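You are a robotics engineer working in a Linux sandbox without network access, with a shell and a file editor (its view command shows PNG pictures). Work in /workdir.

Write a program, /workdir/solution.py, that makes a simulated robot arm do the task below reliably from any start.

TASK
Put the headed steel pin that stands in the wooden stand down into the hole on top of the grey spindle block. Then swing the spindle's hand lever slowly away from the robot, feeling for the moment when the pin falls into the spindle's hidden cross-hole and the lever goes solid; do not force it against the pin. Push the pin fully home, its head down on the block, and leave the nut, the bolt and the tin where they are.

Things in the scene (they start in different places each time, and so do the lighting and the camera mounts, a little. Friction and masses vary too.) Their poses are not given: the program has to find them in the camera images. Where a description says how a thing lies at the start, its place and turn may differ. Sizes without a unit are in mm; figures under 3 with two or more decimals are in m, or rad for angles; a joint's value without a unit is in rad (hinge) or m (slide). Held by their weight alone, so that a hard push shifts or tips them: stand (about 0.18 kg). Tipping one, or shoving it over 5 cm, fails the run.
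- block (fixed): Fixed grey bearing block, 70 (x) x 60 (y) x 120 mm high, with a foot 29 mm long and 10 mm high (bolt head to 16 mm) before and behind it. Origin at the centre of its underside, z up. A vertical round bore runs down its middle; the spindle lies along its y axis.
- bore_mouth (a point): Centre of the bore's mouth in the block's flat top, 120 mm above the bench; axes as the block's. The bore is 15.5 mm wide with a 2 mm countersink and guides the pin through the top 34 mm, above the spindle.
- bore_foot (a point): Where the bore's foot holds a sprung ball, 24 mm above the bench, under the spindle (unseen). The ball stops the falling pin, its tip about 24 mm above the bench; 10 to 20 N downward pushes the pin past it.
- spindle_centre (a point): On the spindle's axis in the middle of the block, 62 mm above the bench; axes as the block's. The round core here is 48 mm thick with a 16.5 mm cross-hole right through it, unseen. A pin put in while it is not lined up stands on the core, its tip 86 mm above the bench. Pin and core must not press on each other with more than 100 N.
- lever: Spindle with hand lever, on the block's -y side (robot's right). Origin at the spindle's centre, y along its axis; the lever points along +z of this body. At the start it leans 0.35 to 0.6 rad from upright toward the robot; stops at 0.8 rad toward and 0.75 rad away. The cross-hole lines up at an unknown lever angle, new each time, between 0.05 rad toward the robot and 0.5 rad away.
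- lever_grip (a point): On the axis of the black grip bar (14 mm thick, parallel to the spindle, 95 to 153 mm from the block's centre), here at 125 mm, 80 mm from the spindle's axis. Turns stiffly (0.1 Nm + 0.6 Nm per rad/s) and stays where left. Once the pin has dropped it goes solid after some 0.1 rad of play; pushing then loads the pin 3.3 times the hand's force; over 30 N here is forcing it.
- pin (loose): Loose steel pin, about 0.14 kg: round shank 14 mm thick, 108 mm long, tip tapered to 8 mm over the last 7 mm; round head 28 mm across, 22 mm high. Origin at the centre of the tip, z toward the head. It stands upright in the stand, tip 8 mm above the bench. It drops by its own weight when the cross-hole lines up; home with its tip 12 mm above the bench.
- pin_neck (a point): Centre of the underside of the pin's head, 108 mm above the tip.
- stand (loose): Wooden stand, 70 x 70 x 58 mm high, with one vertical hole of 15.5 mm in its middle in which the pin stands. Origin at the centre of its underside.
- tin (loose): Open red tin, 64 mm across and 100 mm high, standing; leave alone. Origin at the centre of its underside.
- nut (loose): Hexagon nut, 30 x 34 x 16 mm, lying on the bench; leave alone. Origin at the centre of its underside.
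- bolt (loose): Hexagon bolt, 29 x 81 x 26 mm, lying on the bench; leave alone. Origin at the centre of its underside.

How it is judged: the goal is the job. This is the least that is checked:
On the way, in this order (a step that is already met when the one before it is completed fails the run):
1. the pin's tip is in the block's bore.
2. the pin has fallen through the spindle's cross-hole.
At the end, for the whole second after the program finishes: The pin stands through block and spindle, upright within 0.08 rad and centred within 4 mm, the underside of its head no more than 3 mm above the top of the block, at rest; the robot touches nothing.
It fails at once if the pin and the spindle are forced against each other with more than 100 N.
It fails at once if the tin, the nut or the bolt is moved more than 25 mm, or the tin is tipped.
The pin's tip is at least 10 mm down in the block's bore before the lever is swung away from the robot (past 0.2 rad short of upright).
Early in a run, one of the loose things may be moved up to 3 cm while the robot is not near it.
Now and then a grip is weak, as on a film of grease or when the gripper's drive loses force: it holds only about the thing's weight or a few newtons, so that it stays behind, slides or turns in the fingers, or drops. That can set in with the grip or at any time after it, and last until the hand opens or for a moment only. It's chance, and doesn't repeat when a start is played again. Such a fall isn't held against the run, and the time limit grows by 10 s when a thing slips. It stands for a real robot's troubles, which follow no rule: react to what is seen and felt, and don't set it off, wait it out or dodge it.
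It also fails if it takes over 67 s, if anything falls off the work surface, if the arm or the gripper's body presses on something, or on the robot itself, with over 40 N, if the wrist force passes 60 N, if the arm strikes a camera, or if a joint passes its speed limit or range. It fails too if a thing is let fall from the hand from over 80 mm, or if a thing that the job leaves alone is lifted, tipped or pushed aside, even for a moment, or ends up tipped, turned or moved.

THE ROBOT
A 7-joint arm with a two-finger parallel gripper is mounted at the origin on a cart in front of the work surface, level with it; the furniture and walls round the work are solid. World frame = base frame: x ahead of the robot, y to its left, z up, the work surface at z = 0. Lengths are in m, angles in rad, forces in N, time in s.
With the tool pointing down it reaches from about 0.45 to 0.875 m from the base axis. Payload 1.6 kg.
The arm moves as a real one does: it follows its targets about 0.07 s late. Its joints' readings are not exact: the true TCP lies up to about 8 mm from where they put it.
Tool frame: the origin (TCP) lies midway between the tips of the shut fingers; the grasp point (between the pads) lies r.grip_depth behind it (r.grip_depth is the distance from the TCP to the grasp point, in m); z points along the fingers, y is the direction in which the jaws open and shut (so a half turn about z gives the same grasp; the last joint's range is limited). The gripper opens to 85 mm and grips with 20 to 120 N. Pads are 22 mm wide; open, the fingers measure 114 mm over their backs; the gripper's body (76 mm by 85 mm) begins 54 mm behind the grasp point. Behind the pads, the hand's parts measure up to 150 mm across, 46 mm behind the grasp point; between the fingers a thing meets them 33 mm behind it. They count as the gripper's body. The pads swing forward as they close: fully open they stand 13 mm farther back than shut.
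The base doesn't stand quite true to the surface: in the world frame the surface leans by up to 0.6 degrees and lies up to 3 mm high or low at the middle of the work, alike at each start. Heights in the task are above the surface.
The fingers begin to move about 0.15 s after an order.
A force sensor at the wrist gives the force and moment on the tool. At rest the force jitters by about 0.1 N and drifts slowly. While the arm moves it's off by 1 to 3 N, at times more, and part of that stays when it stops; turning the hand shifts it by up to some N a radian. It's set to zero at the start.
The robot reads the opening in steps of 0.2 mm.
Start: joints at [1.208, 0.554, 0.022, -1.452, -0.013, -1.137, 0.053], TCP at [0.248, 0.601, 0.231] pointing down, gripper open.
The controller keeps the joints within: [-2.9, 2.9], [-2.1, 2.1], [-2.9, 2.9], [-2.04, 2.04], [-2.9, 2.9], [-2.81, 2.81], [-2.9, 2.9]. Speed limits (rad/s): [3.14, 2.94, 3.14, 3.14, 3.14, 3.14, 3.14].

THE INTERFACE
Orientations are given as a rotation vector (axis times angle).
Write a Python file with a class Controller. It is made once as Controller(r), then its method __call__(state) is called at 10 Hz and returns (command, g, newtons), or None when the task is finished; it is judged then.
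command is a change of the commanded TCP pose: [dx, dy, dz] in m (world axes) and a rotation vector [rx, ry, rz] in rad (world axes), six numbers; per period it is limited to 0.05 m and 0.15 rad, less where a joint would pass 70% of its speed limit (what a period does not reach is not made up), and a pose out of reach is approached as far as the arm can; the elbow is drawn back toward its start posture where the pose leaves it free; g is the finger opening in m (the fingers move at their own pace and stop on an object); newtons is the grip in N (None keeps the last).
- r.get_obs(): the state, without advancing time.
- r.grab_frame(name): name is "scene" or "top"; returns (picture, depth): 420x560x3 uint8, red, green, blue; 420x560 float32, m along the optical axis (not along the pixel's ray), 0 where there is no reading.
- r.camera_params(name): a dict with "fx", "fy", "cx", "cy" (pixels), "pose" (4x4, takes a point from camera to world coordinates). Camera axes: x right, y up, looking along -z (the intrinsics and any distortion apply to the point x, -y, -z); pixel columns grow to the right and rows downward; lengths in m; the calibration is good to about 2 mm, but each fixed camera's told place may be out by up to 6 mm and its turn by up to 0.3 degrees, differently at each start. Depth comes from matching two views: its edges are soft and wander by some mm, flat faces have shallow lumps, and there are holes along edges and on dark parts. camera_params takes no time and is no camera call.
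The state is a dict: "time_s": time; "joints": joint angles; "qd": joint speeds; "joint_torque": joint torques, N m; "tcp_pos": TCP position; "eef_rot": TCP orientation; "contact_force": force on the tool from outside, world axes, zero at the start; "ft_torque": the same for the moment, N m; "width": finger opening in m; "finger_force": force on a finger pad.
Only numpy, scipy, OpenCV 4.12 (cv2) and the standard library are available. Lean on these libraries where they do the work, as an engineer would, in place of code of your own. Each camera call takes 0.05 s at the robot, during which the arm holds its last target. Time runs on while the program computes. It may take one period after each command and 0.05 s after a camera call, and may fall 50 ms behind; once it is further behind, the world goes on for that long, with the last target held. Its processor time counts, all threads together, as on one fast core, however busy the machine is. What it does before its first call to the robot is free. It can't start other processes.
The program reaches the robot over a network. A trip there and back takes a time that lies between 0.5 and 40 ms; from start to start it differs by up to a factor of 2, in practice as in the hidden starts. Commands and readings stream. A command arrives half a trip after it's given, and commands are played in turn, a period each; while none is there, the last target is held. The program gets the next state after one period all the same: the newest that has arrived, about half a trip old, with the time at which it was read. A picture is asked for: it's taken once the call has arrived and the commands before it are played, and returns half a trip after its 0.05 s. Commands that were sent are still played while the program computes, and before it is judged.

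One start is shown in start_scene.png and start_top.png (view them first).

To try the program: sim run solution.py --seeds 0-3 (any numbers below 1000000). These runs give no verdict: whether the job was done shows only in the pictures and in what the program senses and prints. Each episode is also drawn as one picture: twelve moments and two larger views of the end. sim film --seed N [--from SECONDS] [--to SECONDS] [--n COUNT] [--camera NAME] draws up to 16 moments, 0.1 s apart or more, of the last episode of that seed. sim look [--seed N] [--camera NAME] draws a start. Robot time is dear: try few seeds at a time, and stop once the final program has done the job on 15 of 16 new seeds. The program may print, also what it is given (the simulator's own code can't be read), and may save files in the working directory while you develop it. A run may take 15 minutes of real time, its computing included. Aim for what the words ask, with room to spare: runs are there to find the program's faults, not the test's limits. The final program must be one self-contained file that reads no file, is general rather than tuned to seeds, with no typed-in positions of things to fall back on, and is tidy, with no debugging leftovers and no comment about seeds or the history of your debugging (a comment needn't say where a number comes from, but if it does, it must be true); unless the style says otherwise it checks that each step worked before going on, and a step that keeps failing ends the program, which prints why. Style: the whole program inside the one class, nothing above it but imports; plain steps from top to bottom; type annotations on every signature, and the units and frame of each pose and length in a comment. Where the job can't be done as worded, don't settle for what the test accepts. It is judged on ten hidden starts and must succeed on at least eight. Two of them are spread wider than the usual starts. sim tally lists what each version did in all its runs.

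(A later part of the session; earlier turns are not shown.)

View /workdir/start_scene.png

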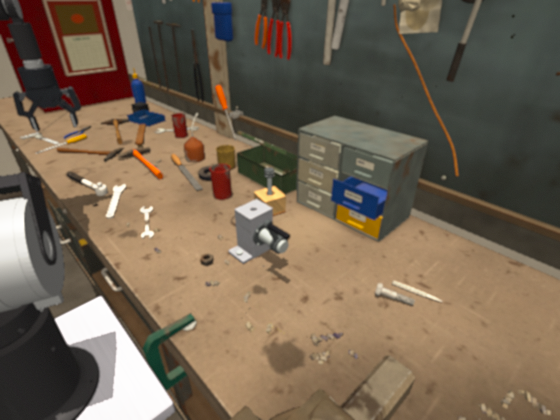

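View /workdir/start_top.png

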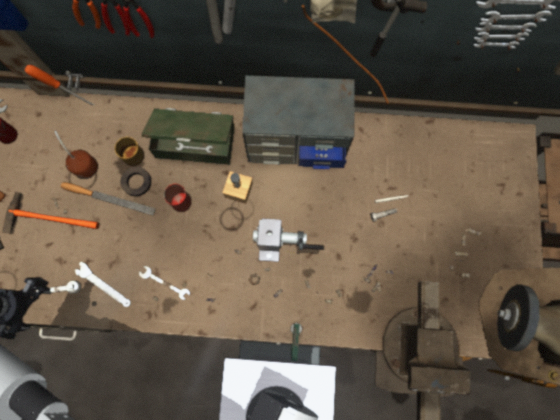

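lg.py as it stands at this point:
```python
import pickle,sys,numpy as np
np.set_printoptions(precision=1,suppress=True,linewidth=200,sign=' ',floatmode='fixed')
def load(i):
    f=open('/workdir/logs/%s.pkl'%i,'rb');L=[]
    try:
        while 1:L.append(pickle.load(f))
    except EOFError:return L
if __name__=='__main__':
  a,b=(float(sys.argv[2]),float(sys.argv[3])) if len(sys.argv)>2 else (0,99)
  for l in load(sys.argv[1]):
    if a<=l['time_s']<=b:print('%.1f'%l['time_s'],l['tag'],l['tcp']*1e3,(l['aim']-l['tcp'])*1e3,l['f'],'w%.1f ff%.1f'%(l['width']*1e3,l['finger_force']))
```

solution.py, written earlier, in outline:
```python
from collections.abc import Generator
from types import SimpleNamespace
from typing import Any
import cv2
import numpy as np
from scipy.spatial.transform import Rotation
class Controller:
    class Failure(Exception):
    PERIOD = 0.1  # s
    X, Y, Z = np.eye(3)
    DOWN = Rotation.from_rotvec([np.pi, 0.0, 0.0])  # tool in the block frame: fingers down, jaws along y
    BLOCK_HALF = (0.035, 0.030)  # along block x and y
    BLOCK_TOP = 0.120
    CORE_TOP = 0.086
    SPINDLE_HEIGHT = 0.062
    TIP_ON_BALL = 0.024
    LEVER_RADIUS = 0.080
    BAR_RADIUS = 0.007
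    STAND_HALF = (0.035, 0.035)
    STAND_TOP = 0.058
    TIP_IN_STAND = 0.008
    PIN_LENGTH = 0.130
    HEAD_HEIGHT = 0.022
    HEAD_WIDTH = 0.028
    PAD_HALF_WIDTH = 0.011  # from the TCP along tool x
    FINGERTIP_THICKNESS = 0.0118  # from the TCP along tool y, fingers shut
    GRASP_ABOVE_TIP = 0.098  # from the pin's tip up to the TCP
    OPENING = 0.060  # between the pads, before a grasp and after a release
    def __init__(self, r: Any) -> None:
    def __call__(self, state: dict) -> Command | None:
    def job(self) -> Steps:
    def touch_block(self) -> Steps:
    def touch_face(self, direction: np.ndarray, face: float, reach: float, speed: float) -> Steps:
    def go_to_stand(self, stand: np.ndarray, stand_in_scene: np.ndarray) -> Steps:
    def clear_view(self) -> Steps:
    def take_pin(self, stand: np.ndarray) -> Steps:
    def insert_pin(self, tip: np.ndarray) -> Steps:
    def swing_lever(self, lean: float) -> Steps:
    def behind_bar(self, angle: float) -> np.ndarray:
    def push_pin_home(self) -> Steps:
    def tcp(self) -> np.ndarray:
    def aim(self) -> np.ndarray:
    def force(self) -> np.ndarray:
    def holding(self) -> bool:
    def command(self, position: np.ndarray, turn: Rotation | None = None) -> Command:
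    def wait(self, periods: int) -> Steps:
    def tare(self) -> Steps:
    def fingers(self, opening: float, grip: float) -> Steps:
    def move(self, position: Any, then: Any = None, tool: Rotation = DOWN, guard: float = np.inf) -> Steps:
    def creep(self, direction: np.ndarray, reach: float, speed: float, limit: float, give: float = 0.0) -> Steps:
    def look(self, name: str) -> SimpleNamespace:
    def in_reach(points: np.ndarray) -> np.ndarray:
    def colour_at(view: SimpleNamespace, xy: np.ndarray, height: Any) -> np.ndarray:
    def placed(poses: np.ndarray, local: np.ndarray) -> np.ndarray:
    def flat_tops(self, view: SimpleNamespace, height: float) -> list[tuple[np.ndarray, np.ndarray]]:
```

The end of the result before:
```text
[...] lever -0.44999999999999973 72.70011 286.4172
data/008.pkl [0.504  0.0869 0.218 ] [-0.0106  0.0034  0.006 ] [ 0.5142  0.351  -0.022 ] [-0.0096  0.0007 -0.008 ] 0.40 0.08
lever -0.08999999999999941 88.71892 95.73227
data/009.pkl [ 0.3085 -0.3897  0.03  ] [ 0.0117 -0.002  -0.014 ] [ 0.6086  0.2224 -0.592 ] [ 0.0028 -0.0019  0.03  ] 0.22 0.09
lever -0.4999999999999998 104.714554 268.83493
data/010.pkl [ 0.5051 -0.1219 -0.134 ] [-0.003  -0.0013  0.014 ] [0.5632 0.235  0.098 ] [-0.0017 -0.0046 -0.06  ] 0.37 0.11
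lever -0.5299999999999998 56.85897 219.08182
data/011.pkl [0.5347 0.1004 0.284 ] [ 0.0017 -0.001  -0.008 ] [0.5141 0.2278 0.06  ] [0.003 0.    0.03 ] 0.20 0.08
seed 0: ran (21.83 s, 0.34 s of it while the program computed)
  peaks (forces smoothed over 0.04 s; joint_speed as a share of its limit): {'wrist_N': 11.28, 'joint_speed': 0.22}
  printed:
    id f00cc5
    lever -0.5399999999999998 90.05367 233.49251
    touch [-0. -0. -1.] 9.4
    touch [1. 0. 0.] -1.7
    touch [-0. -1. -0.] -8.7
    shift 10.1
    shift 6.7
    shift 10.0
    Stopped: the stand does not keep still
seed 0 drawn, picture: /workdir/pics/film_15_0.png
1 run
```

```bash
cd /workdir; ls logs; cat > vw.py <<'E'
import sys,glob,numpy as np,cv2
ims=[]
for i in sys.argv[1].split(','):
  for f in sorted(glob.glob('logs/%s*npz'%i)):
    c=np.load(f)['colour'].astype('f4').clip(0,255).astype('u1')[...,::-1]
    c=c[110:310,140:380] if 'top' in f else c[100:300,140:380]
    ims.append(cv2.putText(cv2.resize(c,None,fx=2,fy=2,interpolation=cv2.INTER_CUBIC),f[5:],(4,14),0,.5,(0,255,0)))
while len(ims)%4:ims.append(ims[0]*0)
cv2.imwrite('t.png',np.vstack([np.hstack(ims[i:i+4]) for i in range(0,len(ims),4)]))
E
python3 vw.py f00cc5; python3 lg.py f00cc5 0 13
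```

View /workdir/t.png

```text
ex1.pkl
f00cc5.pkl
f00cc5_01_top.npz
f00cc5_02_scene.npz
f00cc5_03_scene.npz
f00cc5_04_top.npz
f00cc5_05_scene.npz
f00cc5_06_scene.npz
f00cc5_07_top.npz
f00cc5_08_scene.npz
f00cc5_09_scene.npz
f00cc5_10_top.npz
f00cc5_11_scene.npz
0.0 touch_block/move [-480.8  504.1  215.8] [ 2.4 -2.6 -0.2] [ 0.0  0.0  0.0] w85.5 ff0.0
0.5 touch_block/move [-480.7  503.7  215.6] [ 9.4 -9.5 -0.5] [-0.3  0.2 -0.2] w85.5 ff0.0
0.6 touch_block/move [-477.5  499.9  214.8] [ 17.3 -17.4  -0.5] [-1.6  0.7 -0.8] w79.9 ff0.0
0.7 touch_block/move [-468.1  490.3  214.4] [ 23.0 -23.6  -1.2] [-1.5  0.7 -0.2] w66.2 ff0.0
0.8 touch_block/move [-454.5  476.7  214.2] [ 27.6 -29.1  -2.4] [-1.3  0.6  0.1] w51.6 ff0.0
0.9 touch_block/move [-437.6  459.4  213.5] [ 31.9 -34.0  -3.3] [-0.9 -0.2 -0.4] w36.2 ff0.0
1.0 touch_block/move [-418.0  438.9  212.3] [ 36.1 -38.4  -3.9] [-0.6 -0.1 -0.8] w20.2 ff0.0
1.1 touch_block/move [-395.7  415.6  210.8] [ 39.6 -42.1  -4.3] [-0.5  1.1  0.2] w4.6 ff0.0
1.2 touch_block/move [-371.2  389.8  209.1] [ 42.5 -45.2  -4.7] [ 0.3  0.1 -0.0] w0.0 ff0.0
1.3 touch_block/move [-344.7  362.0  207.3] [ 44.8 -47.5  -5.0] [-1.0  0.2  0.2] w0.0 ff0.0
1.4 touch_block/move [-316.7  332.6  205.4] [ 46.3 -49.1  -5.3] [ 0.5  1.6 -0.1] w0.0 ff0.0
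1.5 touch_block/move [-287.7  302.1  203.3] [ 47.3 -50.0  -5.4] [ 0.4  0.5  0.3] w0.0 ff0.0
1.6 touch_block/move [-257.9  270.9  201.6] [ 47.5 -50.3  -6.0] [ 0.1  0.7  0.2] w0.0 ff0.0
1.7 touch_block/move [-228.1  239.3  199.9] [ 47.3 -49.6  -6.4] [ 0.0 -0.2 -0.2] w0.0 ff0.0
1.8 touch_block/move [-199.0  207.3  197.2] [ 46.9 -47.8  -5.9] [-1.2  0.1 -0.4] w0.0 ff0.0
1.9 touch_block/move [-169.4  176.8  195.0] [ 44.7 -46.1  -5.7] [ 1.0 -0.3 -0.4] w0.0 ff0.0
2.0 touch_block/move [-141.1  147.1  192.8] [ 42.2 -43.5  -5.4] [ 0.6 -0.6 -0.1] w0.0 ff0.0
2.1 touch_block/move [-114.3  118.8  190.7] [ 39.1 -40.1  -5.1] [ 0.4 -0.5 -0.1] w0.0 ff0.0
2.2 touch_block/move [-89.3  92.4 188.7] [ 35.4 -35.9  -4.7] [-0.2 -0.4 -0.4] w0.0 ff0.0
2.3 touch_block/move [-66.6  68.4 186.9] [ 31.0 -31.0  -4.3] [ 1.2  0.7  0.2] w0.0 ff0.0
2.4 touch_block/move [-46.4  46.2 185.5] [ 25.7 -24.5  -3.9] [ 0.3 -1.1 -0.7] w0.0 ff0.0
2.5 touch_block/move [-29.3  27.6 184.2] [ 19.9 -17.7  -3.5] [ 0.5 -1.1 -0.5] w0.0 ff0.0
2.6 touch_block/move [-16.0  13.5 183.0] [ 13.6 -11.0  -2.8] [ 0.8 -0.7 -0.0] w0.0 ff0.0
2.7 touch_block/move [ -6.6   4.2 182.0] [ 6.6 -4.2 -2.0] [ 0.7 -0.9 -0.6] w0.0 ff0.0
2.8 touch_block/move [ -1.3  -0.2 181.2] [ 1.3  0.2 -6.1] [ 1.2 -0.7 -0.8] w0.0 ff0.0
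2.9 touch_block/move [  0.2  -0.3 180.0] [ -0.2   0.3 -16.5] [ 0.6 -0.9  0.5] w0.0 ff0.0
3.0 touch_block/move [   1.0    1.2  173.7] [ -1.0  -1.2 -24.2] [ 0.8 -0.6  0.9] w0.0 ff0.0
3.1 touch_block/move [   0.4    1.5  160.2] [ -0.4  -1.5 -22.3] [ 0.9  0.3  0.5] w0.0 ff0.0
3.2 touch_block/move [ -0.4   1.2 145.1] [  0.4  -1.2 -12.1] [ 0.5 -0.8 -0.6] w0.0 ff0.0
3.3 touch_block/touch_face/tare/wait [ -0.8   0.7 134.7] [ 0.8 -0.7 -1.7] [ 0.5 -0.5 -0.7] w0.0 ff0.0
3.4 touch_block/touch_face/tare/wait [ -0.5   0.5 131.9] [ 0.5 -0.5  1.1] [ 0.4 -0.6 -0.6] w0.0 ff0.0
3.5 touch_block/touch_face/creep [   0.0    0.4  132.7] [-0.0 -0.4 -0.7] [ 0.0  0.0  0.0] w0.0 ff0.0
3.6 touch_block/touch_face/creep [   0.4    0.5  133.4] [-0.4 -0.5 -2.4] [ 0.0 -0.1  0.1] w0.0 ff0.0
3.7 touch_block/touch_face/creep [   0.3    0.5  132.6] [-0.3 -0.5 -2.6] [ 0.1 -0.1 -0.1] w0.0 ff0.0
3.8 touch_block/touch_face/creep [   0.2    0.5  131.4] [-0.2 -0.5 -2.4] [ 0.2 -0.4 -0.1] w0.0 ff0.0
3.9 touch_block/touch_face/creep [   0.1    0.5  130.3] [-0.1 -0.5 -2.3] [ 0.3 -0.3 -0.1] w0.0 ff0.0
4.0 touch_block/touch_face/creep [   0.2    0.5  129.4] [-0.2 -0.5 -2.4] [ 0.1 -0.2  0.0] w0.0 ff0.0
4.1 touch_block/touch_face/creep [   0.2    0.5  128.4] [-0.2 -0.5 -2.4] [ 0.1 -0.2 -0.1] w0.0 ff0.0
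4.2 touch_block/touch_face/creep [   0.2    0.5  127.4] [-0.2 -0.5 -2.4] [ 0.3 -0.2 -0.1] w0.0 ff0.0
4.3 touch_block/touch_face/creep [   0.2    0.5  126.4] [-0.2 -0.5 -2.4] [ 0.4 -0.1 -0.2] w0.0 ff0.0
4.4 touch_block/touch_face/creep [   0.2    0.5  125.4] [-0.2 -0.5 -2.4] [ 0.1 -0.2 -0.4] w0.0 ff0.0
4.5 touch_block/touch_face/creep [   0.2    0.5  124.4] [-0.2 -0.5 -2.4] [ 0.3 -0.0 -0.2] w0.0 ff0.0
4.6 touch_block/touch_face/creep [   0.2    0.5  123.4] [-0.2 -0.5 -2.4] [ 0.4 -0.2 -0.2] w0.0 ff0.0
4.7 touch_block/touch_face/creep [   0.2    0.5  122.4] [-0.2 -0.5 -2.4] [ 0.0 -0.5  0.1] w0.0 ff0.0
4.8 touch_block/touch_face/creep [   0.2    0.5  121.5] [-0.2 -0.5 -2.5] [ 0.1 -0.3 -0.2] w0.0 ff0.0
4.9 touch_block/touch_face/creep [   0.2    0.5  120.6] [-0.2 -0.5 -2.6] [ 0.2 -0.3 -0.1] w0.0 ff0.0
5.0 touch_block/touch_face/creep [   0.2    0.5  119.7] [-0.2 -0.5 -2.7] [ 0.3 -0.2 -0.2] w0.0 ff0.0
5.1 touch_block/touch_face/creep [   0.3    0.5  118.9] [-0.3 -0.5 -2.9] [ 0.3 -0.3 -0.2] w0.0 ff0.0
5.2 touch_block/touch_face/creep [   0.3    0.6  118.1] [-0.3 -0.6 -3.1] [ 0.2 -0.5 -0.1] w0.0 ff0.0
5.3 touch_block/touch_face/creep [   0.4    0.6  117.2] [-0.4 -0.6 -3.2] [ 0.4 -0.4 -0.0] w0.0 ff0.0
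5.4 touch_block/touch_face/creep [   0.3    0.6  116.0] [-0.3 -0.6 -3.0] [ 0.3 -0.0  0.0] w0.0 ff0.0
5.5 touch_block/touch_face/creep [   0.2    0.5  114.7] [-0.2 -0.5 -2.7] [ 0.3 -0.4 -0.0] w0.0 ff0.0
5.6 touch_block/touch_face/creep [   0.2    0.5  113.5] [-0.2 -0.5 -2.5] [ 0.3 -0.3 -0.0] w0.0 ff0.0
5.7 touch_block/touch_face/creep [   0.2    0.5  112.5] [-0.2 -0.5 -2.5] [ 0.4 -0.2  0.1] w0.0 ff0.0
5.8 touch_block/touch_face/creep [   0.2    0.5  111.4] [-0.2 -0.5 -2.4] [ 0.4 -0.4  0.0] w0.0 ff0.0
5.9 touch_block/touch_face [   0.2    0.5  120.0] [-0.2 -0.5  2.4] [-1.9  0.3  7.9] w0.0 ff3.8
6.0 touch_block/move [   0.2    0.5  120.2] [-0.1 -0.3  7.0] [ 0.3 -0.1 -0.5] w0.0 ff0.0
6.1 touch_block/move [ -1.0   0.3 122.7] [ 1.2  0.2  9.3] [ 0.1  0.3 -0.9] w0.0 ff0.0
6.2 touch_block/move [ -0.5   0.6 128.4] [-3.9 -0.1  3.6] [ 0.3 -0.2  0.2] w0.0 ff0.0
6.3 touch_block/move [ -0.7   1.0 133.1] [-15.5  -0.6  -1.1] [ 0.4  0.1  0.3] w0.0 ff0.0
6.4 touch_block/move [ -7.9   0.1 132.6] [-23.5   0.2  -0.6] [ 1.1 -0.5 -0.1] w0.0 ff0.0
6.5 touch_block/move [-21.9  -0.1 131.9] [-24.7   0.2   0.1] [ 0.2 -0.6 -0.1] w0.0 ff0.0
6.6 touch_block/move [-37.3  -0.2 132.5] [-21.0   0.2  -0.5] [-0.0 -0.5 -0.2] w0.0 ff0.0
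6.7 touch_block/move [-51.3  -0.1 133.3] [-11.7   0.1  -1.3] [ 0.8 -0.1  0.2] w0.0 ff0.0
6.8 touch_block/move [-60.4   0.1 133.9] [-2.6 -0.1 -4.0] [-0.6 -0.4 -0.1] w0.0 ff0.0
6.9 touch_block/move [-62.6   0.3 133.4] [-0.4 -0.3 -8.5] [-0.0  0.0 -0.1] w0.0 ff0.0
7.0 touch_block/move [-61.8   0.3 130.4] [ -1.2  -0.3 -11.4] [ 0.3 -0.1  0.5] w0.0 ff0.0
7.1 touch_block/move [-62.4   0.6 124.0] [-0.6 -0.6 -9.9] [ 0.4 -0.1  0.1] w0.0 ff0.0
7.2 touch_block/move [-63.0   0.9 117.4] [ 0.0 -0.9 -5.4] [ 0.1  0.2  0.1] w0.0 ff0.0
7.3 touch_block/touch_face/tare/wait [-63.3   0.8 113.1] [ 0.3 -0.8 -1.1] [ 0.6 -0.1 -0.5] w0.0 ff0.0
7.4 touch_block/touch_face/tare/wait [-63.2   0.7 112.0] [ 0.2 -0.7  0.0] [ 0.5 -0.5 -0.0] w0.0 ff0.0
7.5 touch_block/touch_face/creep [-63.1   0.8 111.9] [ 1.9 -0.8  0.1] [ 0.0  0.0  0.0] w0.0 ff0.0
7.6 touch_block/touch_face/creep [-62.8   0.6 112.0] [ 3.4 -0.6  0.0] [-0.2  0.0 -0.2] w0.0 ff0.0
7.7 touch_block/touch_face/creep [-60.8   0.5 113.0] [ 3.1 -0.5 -1.0] [-0.5  0.1  0.3] w0.0 ff0.0
7.8 touch_block/touch_face/creep [-58.5   0.6 113.4] [ 2.7 -0.6 -1.4] [-0.0  0.6 -0.2] w0.0 ff0.0
7.9 touch_block/touch_face/creep [-56.7   0.5 113.1] [ 2.7 -0.5 -1.1] [-0.2  0.2  0.4] w0.0 ff0.0
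8.0 touch_block/touch_face/creep [-55.0   0.5 112.9] [ 2.7 -0.5 -0.9] [-0.4 -0.0  0.1] w0.0 ff0.0
8.1 touch_block/touch_face/creep [-53.2   0.5 112.8] [ 2.7 -0.5 -0.8] [-0.1  0.4  0.2] w0.0 ff0.0
8.2 touch_block/touch_face/creep [-51.4   0.5 112.8] [ 2.7 -0.5 -0.8] [-0.3  0.2  0.2] w0.0 ff0.0
8.3 touch_block/touch_face/creep [-49.6   0.5 112.8] [ 2.7 -0.5 -0.8] [-0.4  0.1  0.2] w0.0 ff0.0
8.4 touch_block/touch_face/creep [-47.8   0.5 112.8] [ 2.7 -0.5 -0.8] [-0.4  0.0  0.5] w0.0 ff0.4
8.5 touch_block/touch_face [-46.0   0.5 112.7] [-1.4 -0.5 -0.7] [-8.1  0.7  7.7] w0.0 ff3.9
8.6 touch_block/move [-46.0   0.4 112.5] [-1.0 -0.3  4.7] [-4.4  1.3  4.5] w-0.0 ff2.1
8.7 touch_block/move [-46.5   0.0 113.6] [  0.1   0.3  13.2] [ 0.0 -0.0 -0.4] w0.0 ff0.0
8.8 touch_block/move [-47.3  -0.2 120.0] [  1.3   0.7  12.0] [ 0.2  0.2 -0.4] w0.0 ff0.0
8.9 touch_block/move [-45.7   0.6 129.8] [ 3.0  4.2  2.2] [-0.2  0.2  0.2] w0.0 ff0.0
9.0 touch_block/move [-43.7   1.9 134.8] [ 9.6 13.7 -2.8] [-0.7 -0.7  0.8] w0.0 ff0.0
9.1 touch_block/move [-38.5   7.9 135.4] [15.5 21.7 -3.4] [-1.4 -1.3  0.7] w0.0 ff0.0
9.2 touch_block/move [-28.8  20.7 134.3] [16.9 22.9 -2.3] [-0.4 -0.5  0.4] w0.0 ff0.0
9.3 touch_block/move [-17.8  35.6 133.2] [14.4 18.9 -1.2] [-0.0 -0.1  0.1] w0.0 ff0.0
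9.4 touch_block/move [ -7.7  49.0 132.5] [ 7.7  9.8 -0.5] [-0.1  0.2  0.2] w0.0 ff0.0
9.5 touch_block/move [ -1.3  57.8 131.8] [ 1.3  1.0 -1.8] [ 0.3  0.5  0.1] w0.0 ff0.0
9.6 touch_block/move [   0.2   59.9  131.2] [-0.2 -1.1 -6.2] [-0.5 -0.1 -0.2] w0.0 ff0.0
9.7 touch_block/move [   0.7   59.8  130.0] [ -0.7  -1.0 -11.0] [ 0.0 -0.4  0.7] w0.0 ff0.0
9.8 touch_block/move [   0.5   60.2  125.0] [ -0.5  -1.4 -10.9] [-0.3 -0.1  0.4] w0.0 ff0.0
9.9 touch_block/move [ -0.1  60.3 118.3] [ 0.1 -1.5 -6.3] [-0.5 -0.2  0.1] w0.0 ff0.0
10.0 touch_block/touch_face/tare/wait [ -0.4  59.8 113.4] [ 0.4 -1.0 -1.4] [-0.7 -0.1 -0.2] w0.0 ff0.0
10.1 touch_block/touch_face/tare/wait [ -0.2  59.5 112.1] [ 0.2 -0.7 -0.1] [-0.5  0.2  0.1] w0.0 ff0.0
10.2 touch_block/touch_face/creep [ -0.0  59.4 112.1] [ 0.0 -2.3 -0.1] [ 0.0  0.0  0.0] w0.0 ff0.0
10.3 touch_block/touch_face/creep [   0.0   58.8  112.0] [-0.0 -3.6 -0.0] [ 0.1  0.0  0.0] w0.0 ff0.0
10.4 touch_block/touch_face/creep [ -0.0  56.8 112.2] [ 0.0 -3.4 -0.2] [-0.1 -0.1  0.0] w0.0 ff0.0
10.5 touch_block/touch_face/creep [   0.1   54.8  112.6] [-0.1 -3.2 -0.6] [ 0.3  0.2  0.1] w0.0 ff0.0
10.6 touch_block/touch_face/creep [   0.2   53.0  112.8] [-0.2 -3.2 -0.8] [ 0.0  0.1  0.1] w0.0 ff0.0
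10.7 touch_block/touch_face/creep [   0.2   51.3  112.8] [-0.2 -3.2 -0.8] [ 0.4  0.0  0.3] w0.0 ff0.0
10.8 touch_block/touch_face [   0.2   41.8  112.8] [-0.2  1.5 -0.8] [-0.6  4.2  0.5] w-0.0 ff2.1
10.9 go_to_stand/move [   0.2   41.9  112.8] [-0.1  1.3  5.2] [ 0.4  2.2 -0.0] w-0.0 ff1.1
11.0 go_to_stand/move [ -0.5  42.0 114.1] [  0.5   0.8  18.3] [ 0.2  0.0 -0.6] w0.0 ff0.0
11.1 go_to_stand/move [ -0.9  41.9 122.3] [  1.1   0.5  27.3] [-0.1 -0.7 -1.7] w0.0 ff0.0
11.2 go_to_stand/move [ -0.3  42.7 139.2] [ 0.4 -0.7 24.7] [-0.4  0.2 -0.9] w0.0 ff0.0
11.3 go_to_stand/move [   0.5   43.3  157.5] [-0.4 -1.4 12.5] [-0.3 -0.1  0.4] w0.0 ff0.0
11.4 go_to_stand/move [   1.1   43.2  169.9] [-5.3  3.6  0.1] [ 0.0 -0.2  0.9] w0.0 ff0.0
11.5 go_to_stand/move [   0.1   43.6  172.9] [-16.0  16.0  -2.9] [ 0.8 -0.7  0.1] w0.0 ff0.0
11.6 go_to_stand/move [ -7.6  50.2 170.4] [-24.8  27.6  -0.4] [ 0.6 -0.7 -0.4] w5.9 ff0.0
11.7 go_to_stand/move [-22.0  65.8 169.2] [-29.3  32.8   0.8] [ 0.6 -1.2  0.7] w20.8 ff0.0
11.8 go_to_stand/move [-39.8  86.0 169.9] [-30.4  33.5   0.1] [ 0.9 -0.9  0.3] w35.8 ff0.0
11.9 go_to_stand/move [-59.0 107.6 170.5] [-27.7  30.0  -0.5] [ 0.0 -0.9 -0.3] w50.8 ff0.0
12.0 go_to_stand/move [-77.3 128.1 170.8] [-21.0  22.4  -0.8] [ 0.3 -0.1  0.2] w59.9 ff0.0
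12.1 go_to_stand/move [-92.4 144.8 171.0] [-10.4  10.5  -1.0] [ 0.0  0.5  0.0] w59.9 ff0.0
12.2 go_to_stand/clear_view/move [-101.5  155.2  171.1] [-6.1  3.9  1.0] [-0.5  0.8 -0.1] w59.9 ff0.0
12.4 go_to_stand/clear_view/move [-103.9  156.5  171.1] [-17.0  12.6   6.5] [ 0.3 -0.2 -0.0] w59.9 ff0.0
12.5 go_to_stand/clear_view/move [-111.0  161.2  173.3] [-29.6  23.1  12.6] [ 0.7  0.3 -0.2] w59.9 ff0.0
12.6 go_to_stand/clear_view/move [-127.3  173.6  180.3] [-37.8  29.3  16.0] [-0.1 -0.2  0.3] w59.9 ff0.0
12.7 go_to_stand/clear_view/move [-149.2  191.1  190.3] [-43.1  32.7  17.5] [ 0.1 -0.8  0.3] w59.9 ff0.0
12.8 go_to_stand/clear_view/move [-174.8  210.8  201.7] [-45.7  34.5  18.0] [-0.5 -0.3  0.5] w59.9 ff0.0
12.9 go_to_stand/clear_view/move [-202.5  231.9  213.8] [-45.3  34.2  17.4] [ 0.4 -0.4 -0.0] w59.9 ff0.0
```

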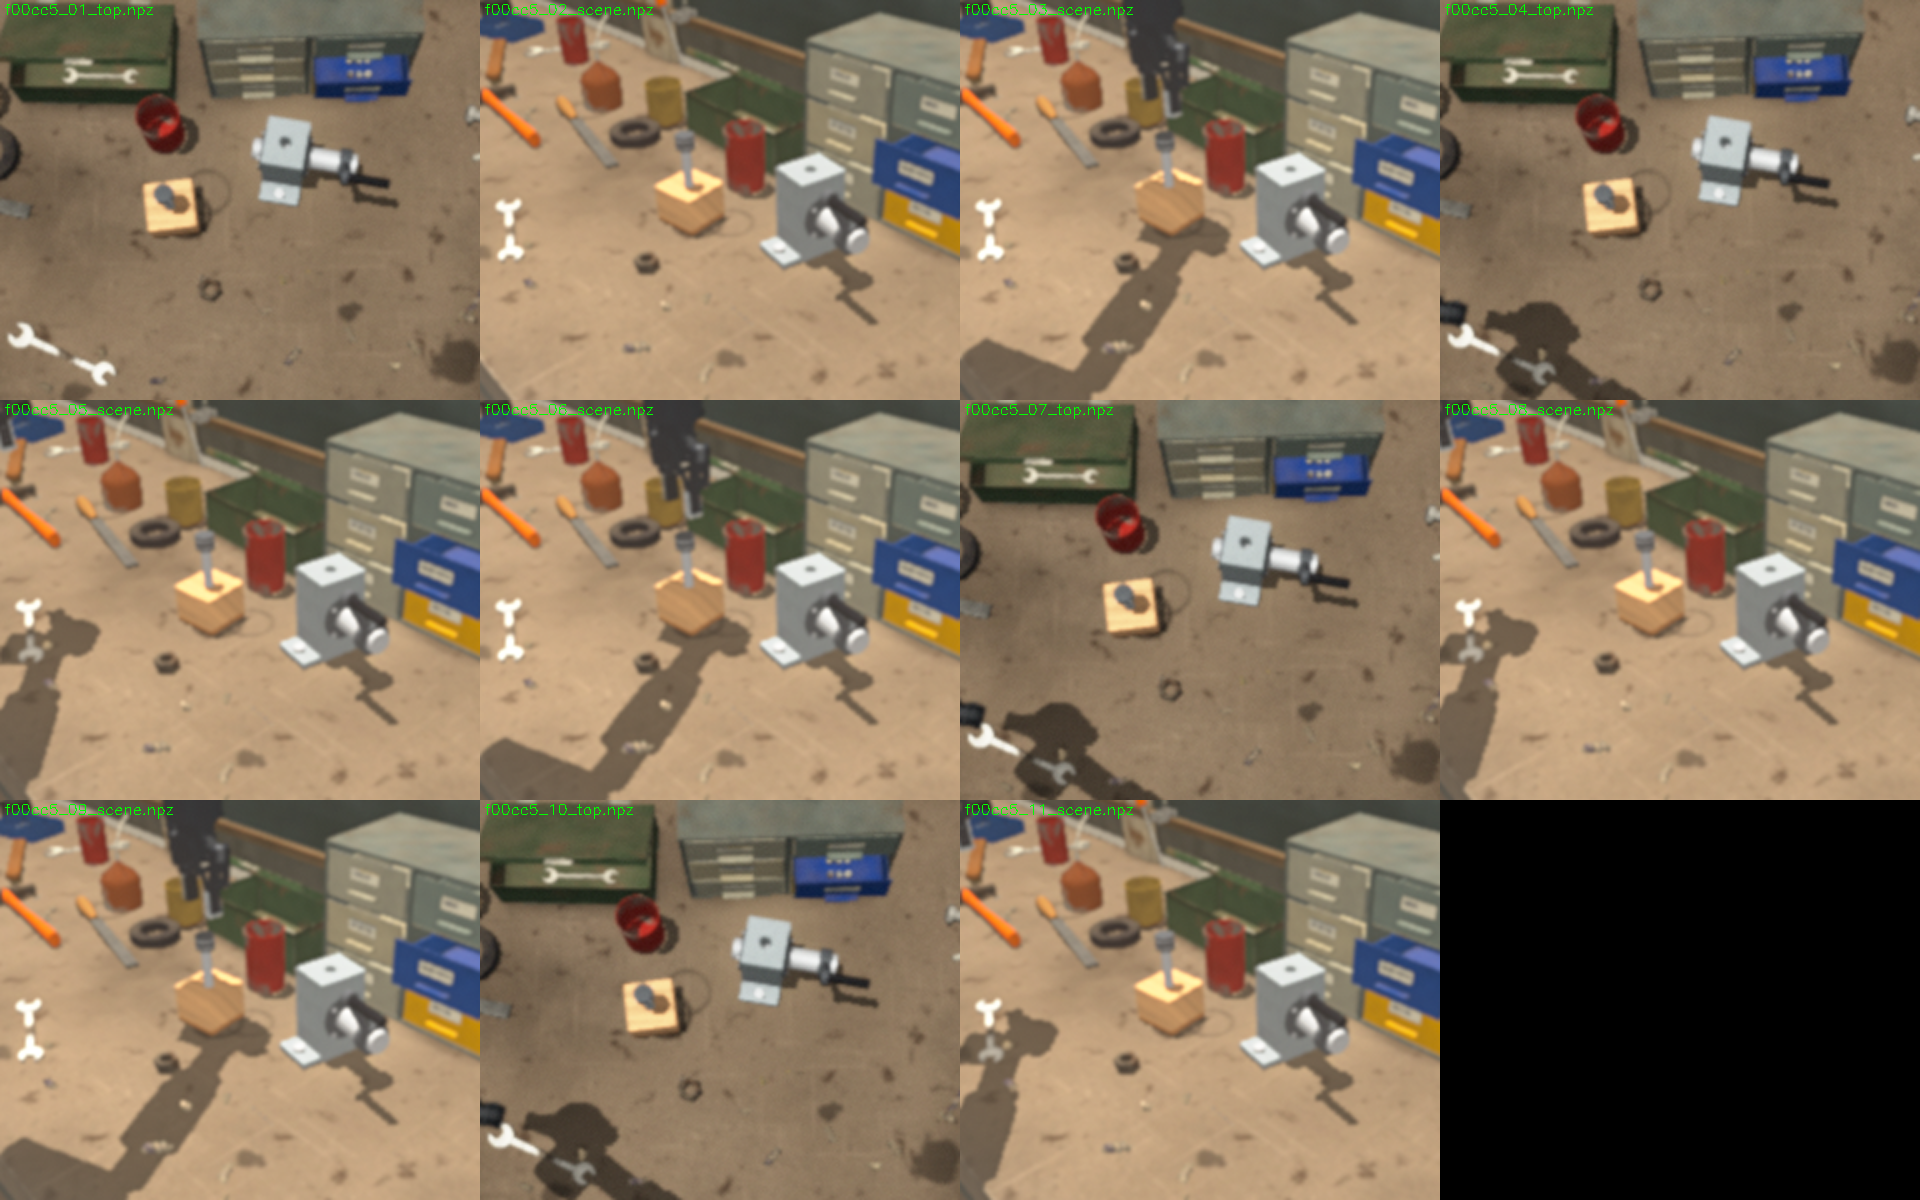

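```bash
cd /workdir; cat > off2.py <<'E'
import pickle,glob,time,numpy as np,cv2
from types import SimpleNamespace
from solution import Controller
np.set_printoptions(precision=4,suppress=True,linewidth=200)
class R:
    def __init__(s,d):s.d=d;s.i=0
    def get_obs(s):return s.d['s']
    def grab_frame(s,n):s.i+=1;return s.d[n][s.i%4]
    def camera_params(s,n):return s.d[n+'_p']
def ld(f):
    z=np.load(f);return SimpleNamespace(colour=z['colour'].astype('f4'),points=z['points'],plane=z['plane'],lens={k:z[k] for k in('fx','fy','cx','cy','pose')})
def head(S,xy):
    P=S.points.reshape(-1,3);P=P[(np.linalg.norm(P[:,:2]-xy,axis=1)<.025)&(P[:,2]>.105)&(P[:,2]<.15)]
    return len(P),((np.median(P[:,:2],0)-xy)*1e3).round(1),np.percentile(P[:,2],90).round(3)
if __name__=='__main__':
 for f in sorted(glob.glob('data/*.pkl')):
    c=Controller(R(pickle.load(open(f,'rb'))))
    T,S=c.look('top'),c.look('scene')
    for ce,col in c.flat_tops(T,.12):
        q,st=c.fit_rectangle(T,np.r_[ce,0],c.BLOCK_HALF,.12,.012,.72)
        a=np.arange(16)*np.pi/8;ring=np.c_[np.cos(a),np.sin(a)]
        i,o=[c.colour_at(T,c.placed(q[None],ring*r),.12).mean(-1) for r in(.005,.02)]
        print(f,q,col.round(),round(st,1),i.mean().round(),o.mean().round(),o.std().round(1))
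    c.find_block(T,S);s=c.find_stand(T);print('   ',head(S,(s+c.bore_seen['scene']-c.bore_seen['top'])[:2]),c.flat_tops(T,.058))
 c.find_block(ld('logs/f00cc5_01_top.npz'),ld('logs/f00cc5_02_scene.npz'))
 for f in sorted(glob.glob('logs/f00cc5*npz')):
    if 'top' in f:s=c.find_stand(ld(f));print(s)
    else:print(f,head(ld(f),(s+c.bore_seen['scene']-c.bore_seen['top'])[:2]))
E
python3 off2.py
```

```text
data/000.pkl [ 0.7847  0.2333 -0.098 ] [82. 83. 55.] 3.7 72.0 74.0 2.9
data/000.pkl [ 0.6244  0.0095 -0.136 ] [165. 168. 168.] 7.8 89.0 168.0 1.1
    (33, array([-3.4, -3.7]), np.float64(0.135)) [(array([0.5934, 0.3166]), array([247.    , 217.5   , 137.6667], dtype=float32))]
data/001.pkl [ 0.6424  0.0282 -0.172 ] [195. 203. 201.] 9.2 125.0 202.0 1.1
    (48, array([ 0.3, -2.4]), np.float64(0.132)) [(array([0.5538, 0.1931]), array([247.    , 214.8333, 152.    ], dtype=float32))]
data/002.pkl [0.8163 0.223  0.014 ] [84. 85. 59.] 4.2 75.0 77.0 1.9
data/002.pkl [ 0.5906 -0.0467 -0.142 ] [193. 205. 200.] 9.6 108.0 201.0 1.7
    (50, array([-3.5, -1.9]), np.float64(0.135)) [(array([0.5648, 0.2758]), array([250.    , 226.6667, 152.6667], dtype=float32))]
data/003.pkl [ 0.5903  0.0227 -0.09  ] [196. 200. 203.] 9.1 139.0 201.0 2.4
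data/003.pkl [ 0.3114 -0.3967 -0.022 ] [133. 115.  90.] 4.7 74.0 83.0 23.7
    (47, array([-2.8, -3.5]), np.float64(0.131)) [(array([0.4572, 0.294 ]), array([249.    , 227.3333, 163.    ], dtype=float32))]
data/004.pkl [ 0.8123  0.244  -0.014 ] [75. 80. 54.] 3.4 73.0 70.0 1.8
data/004.pkl [0.502  0.0401 0.33  ] [196. 194. 197.] 8.6 140.0 197.0 1.5
    (42, array([-2.5, -4.7]), np.float64(0.136)) [(array([0.5993, 0.2616]), array([245.    , 224.3333, 151.    ], dtype=float32))]
data/005.pkl [0.5561 0.0978 0.134 ] [219. 228. 228.] 10.4 143.0 227.0 2.0
data/005.pkl [ 0.3034 -0.3985 -0.024 ] [114. 102.  83.] 4.6 73.0 81.0 17.0
    (67, array([-3.9, -6.7]), np.float64(0.139)) [(array([0.4231, 0.3149]), array([246.3333, 230.    , 160.    ], dtype=float32))]
data/006.pkl [0.815  0.2286 0.082 ] [69. 71. 52.] 3.4 63.0 65.0 1.7
data/006.pkl [0.5479 0.071  0.022 ] [184. 191. 198.] 9.0 111.0 193.0 1.4
    (56, array([-1.3, -6.5]), np.float64(0.133)) [(array([0.497 , 0.2752]), array([230.    , 211.1667, 148.    ], dtype=float32))]
data/007.pkl [0.5536 0.1593 0.226 ] [178. 186. 186.] 9.6 111.0 185.0 1.5
    (49, array([-0.5, -4.6]), np.float64(0.131)) [(array([0.4721, 0.3995]), array([233.3333, 190.6667, 123.3333], dtype=float32))]
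data/008.pkl [0.8242 0.2275 0.    ] [85. 88. 61.] 4.1 76.0 78.0 1.6
data/008.pkl [0.504  0.0869 0.218 ] [212. 217. 223.] 9.3 116.0 219.0 1.9
    (68, array([-2.1, -8.5]), np.float64(0.136)) [(array([0.5135, 0.3437]), array([242.    , 202.6667, 136.3333], dtype=float32))]
data/009.pkl [ 0.8119  0.2547 -0.082 ] [80. 86. 57.] 3.4 76.0 75.0 3.1
data/009.pkl [ 0.3085 -0.3897  0.03  ] [94. 85. 73.] 4.8 65.0 76.0 21.6
    (57, array([-9.3, -3.1]), np.float64(0.135)) [(array([0.5953, 0.2141]), array([248.    , 234.6667, 162.    ], dtype=float32))]
data/010.pkl [ 0.8166  0.2614 -0.136 ] [87. 87. 61.] 3.2 78.0 79.0 2.3
data/010.pkl [ 0.5051 -0.1219 -0.134 ] [185. 189. 187.] 8.2 132.0 188.0 1.4
    (57, array([-1.1, -7.6]), np.float64(0.133)) [(array([0.5535, 0.2227]), array([246.    , 212.    , 142.3333], dtype=float32))]
data/011.pkl [0.5347 0.1004 0.284 ] [166. 180. 182.] 9.2 108.0 178.0 2.0
    (74, array([-2.9, -7.4]), np.float64(0.137)) [(array([0.5098, 0.2248]), array([251.3333, 228.    , 159.6667], dtype=float32))]
[0.5666 0.1982 0.128 ]
logs/f00cc5_02_scene.npz (42, array([-3.1, -4.3]), np.float32(0.132))
logs/f00cc5_03_scene.npz (43, array([-1.9, -4. ]), np.float32(0.132))
[0.5667 0.1982 0.128 ]
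logs/f00cc5_05_scene.npz (52, array([-0.9, -5.5]), np.float32(0.134))
logs/f00cc5_06_scene.npz (54, array([-1.6, -2.9]), np.float32(0.133))
[0.5663 0.1984 0.128 ]
logs/f00cc5_08_scene.npz (45, array([-1.1, -3.4]), np.float32(0.133))
logs/f00cc5_09_scene.npz (38, array([-2.9, -4.6]), np.float32(0.132))
[0.5667 0.1984 0.128 ]
logs/f00cc5_11_scene.npz (43, array([-2.2, -3.9]), np.float32(0.132))
```

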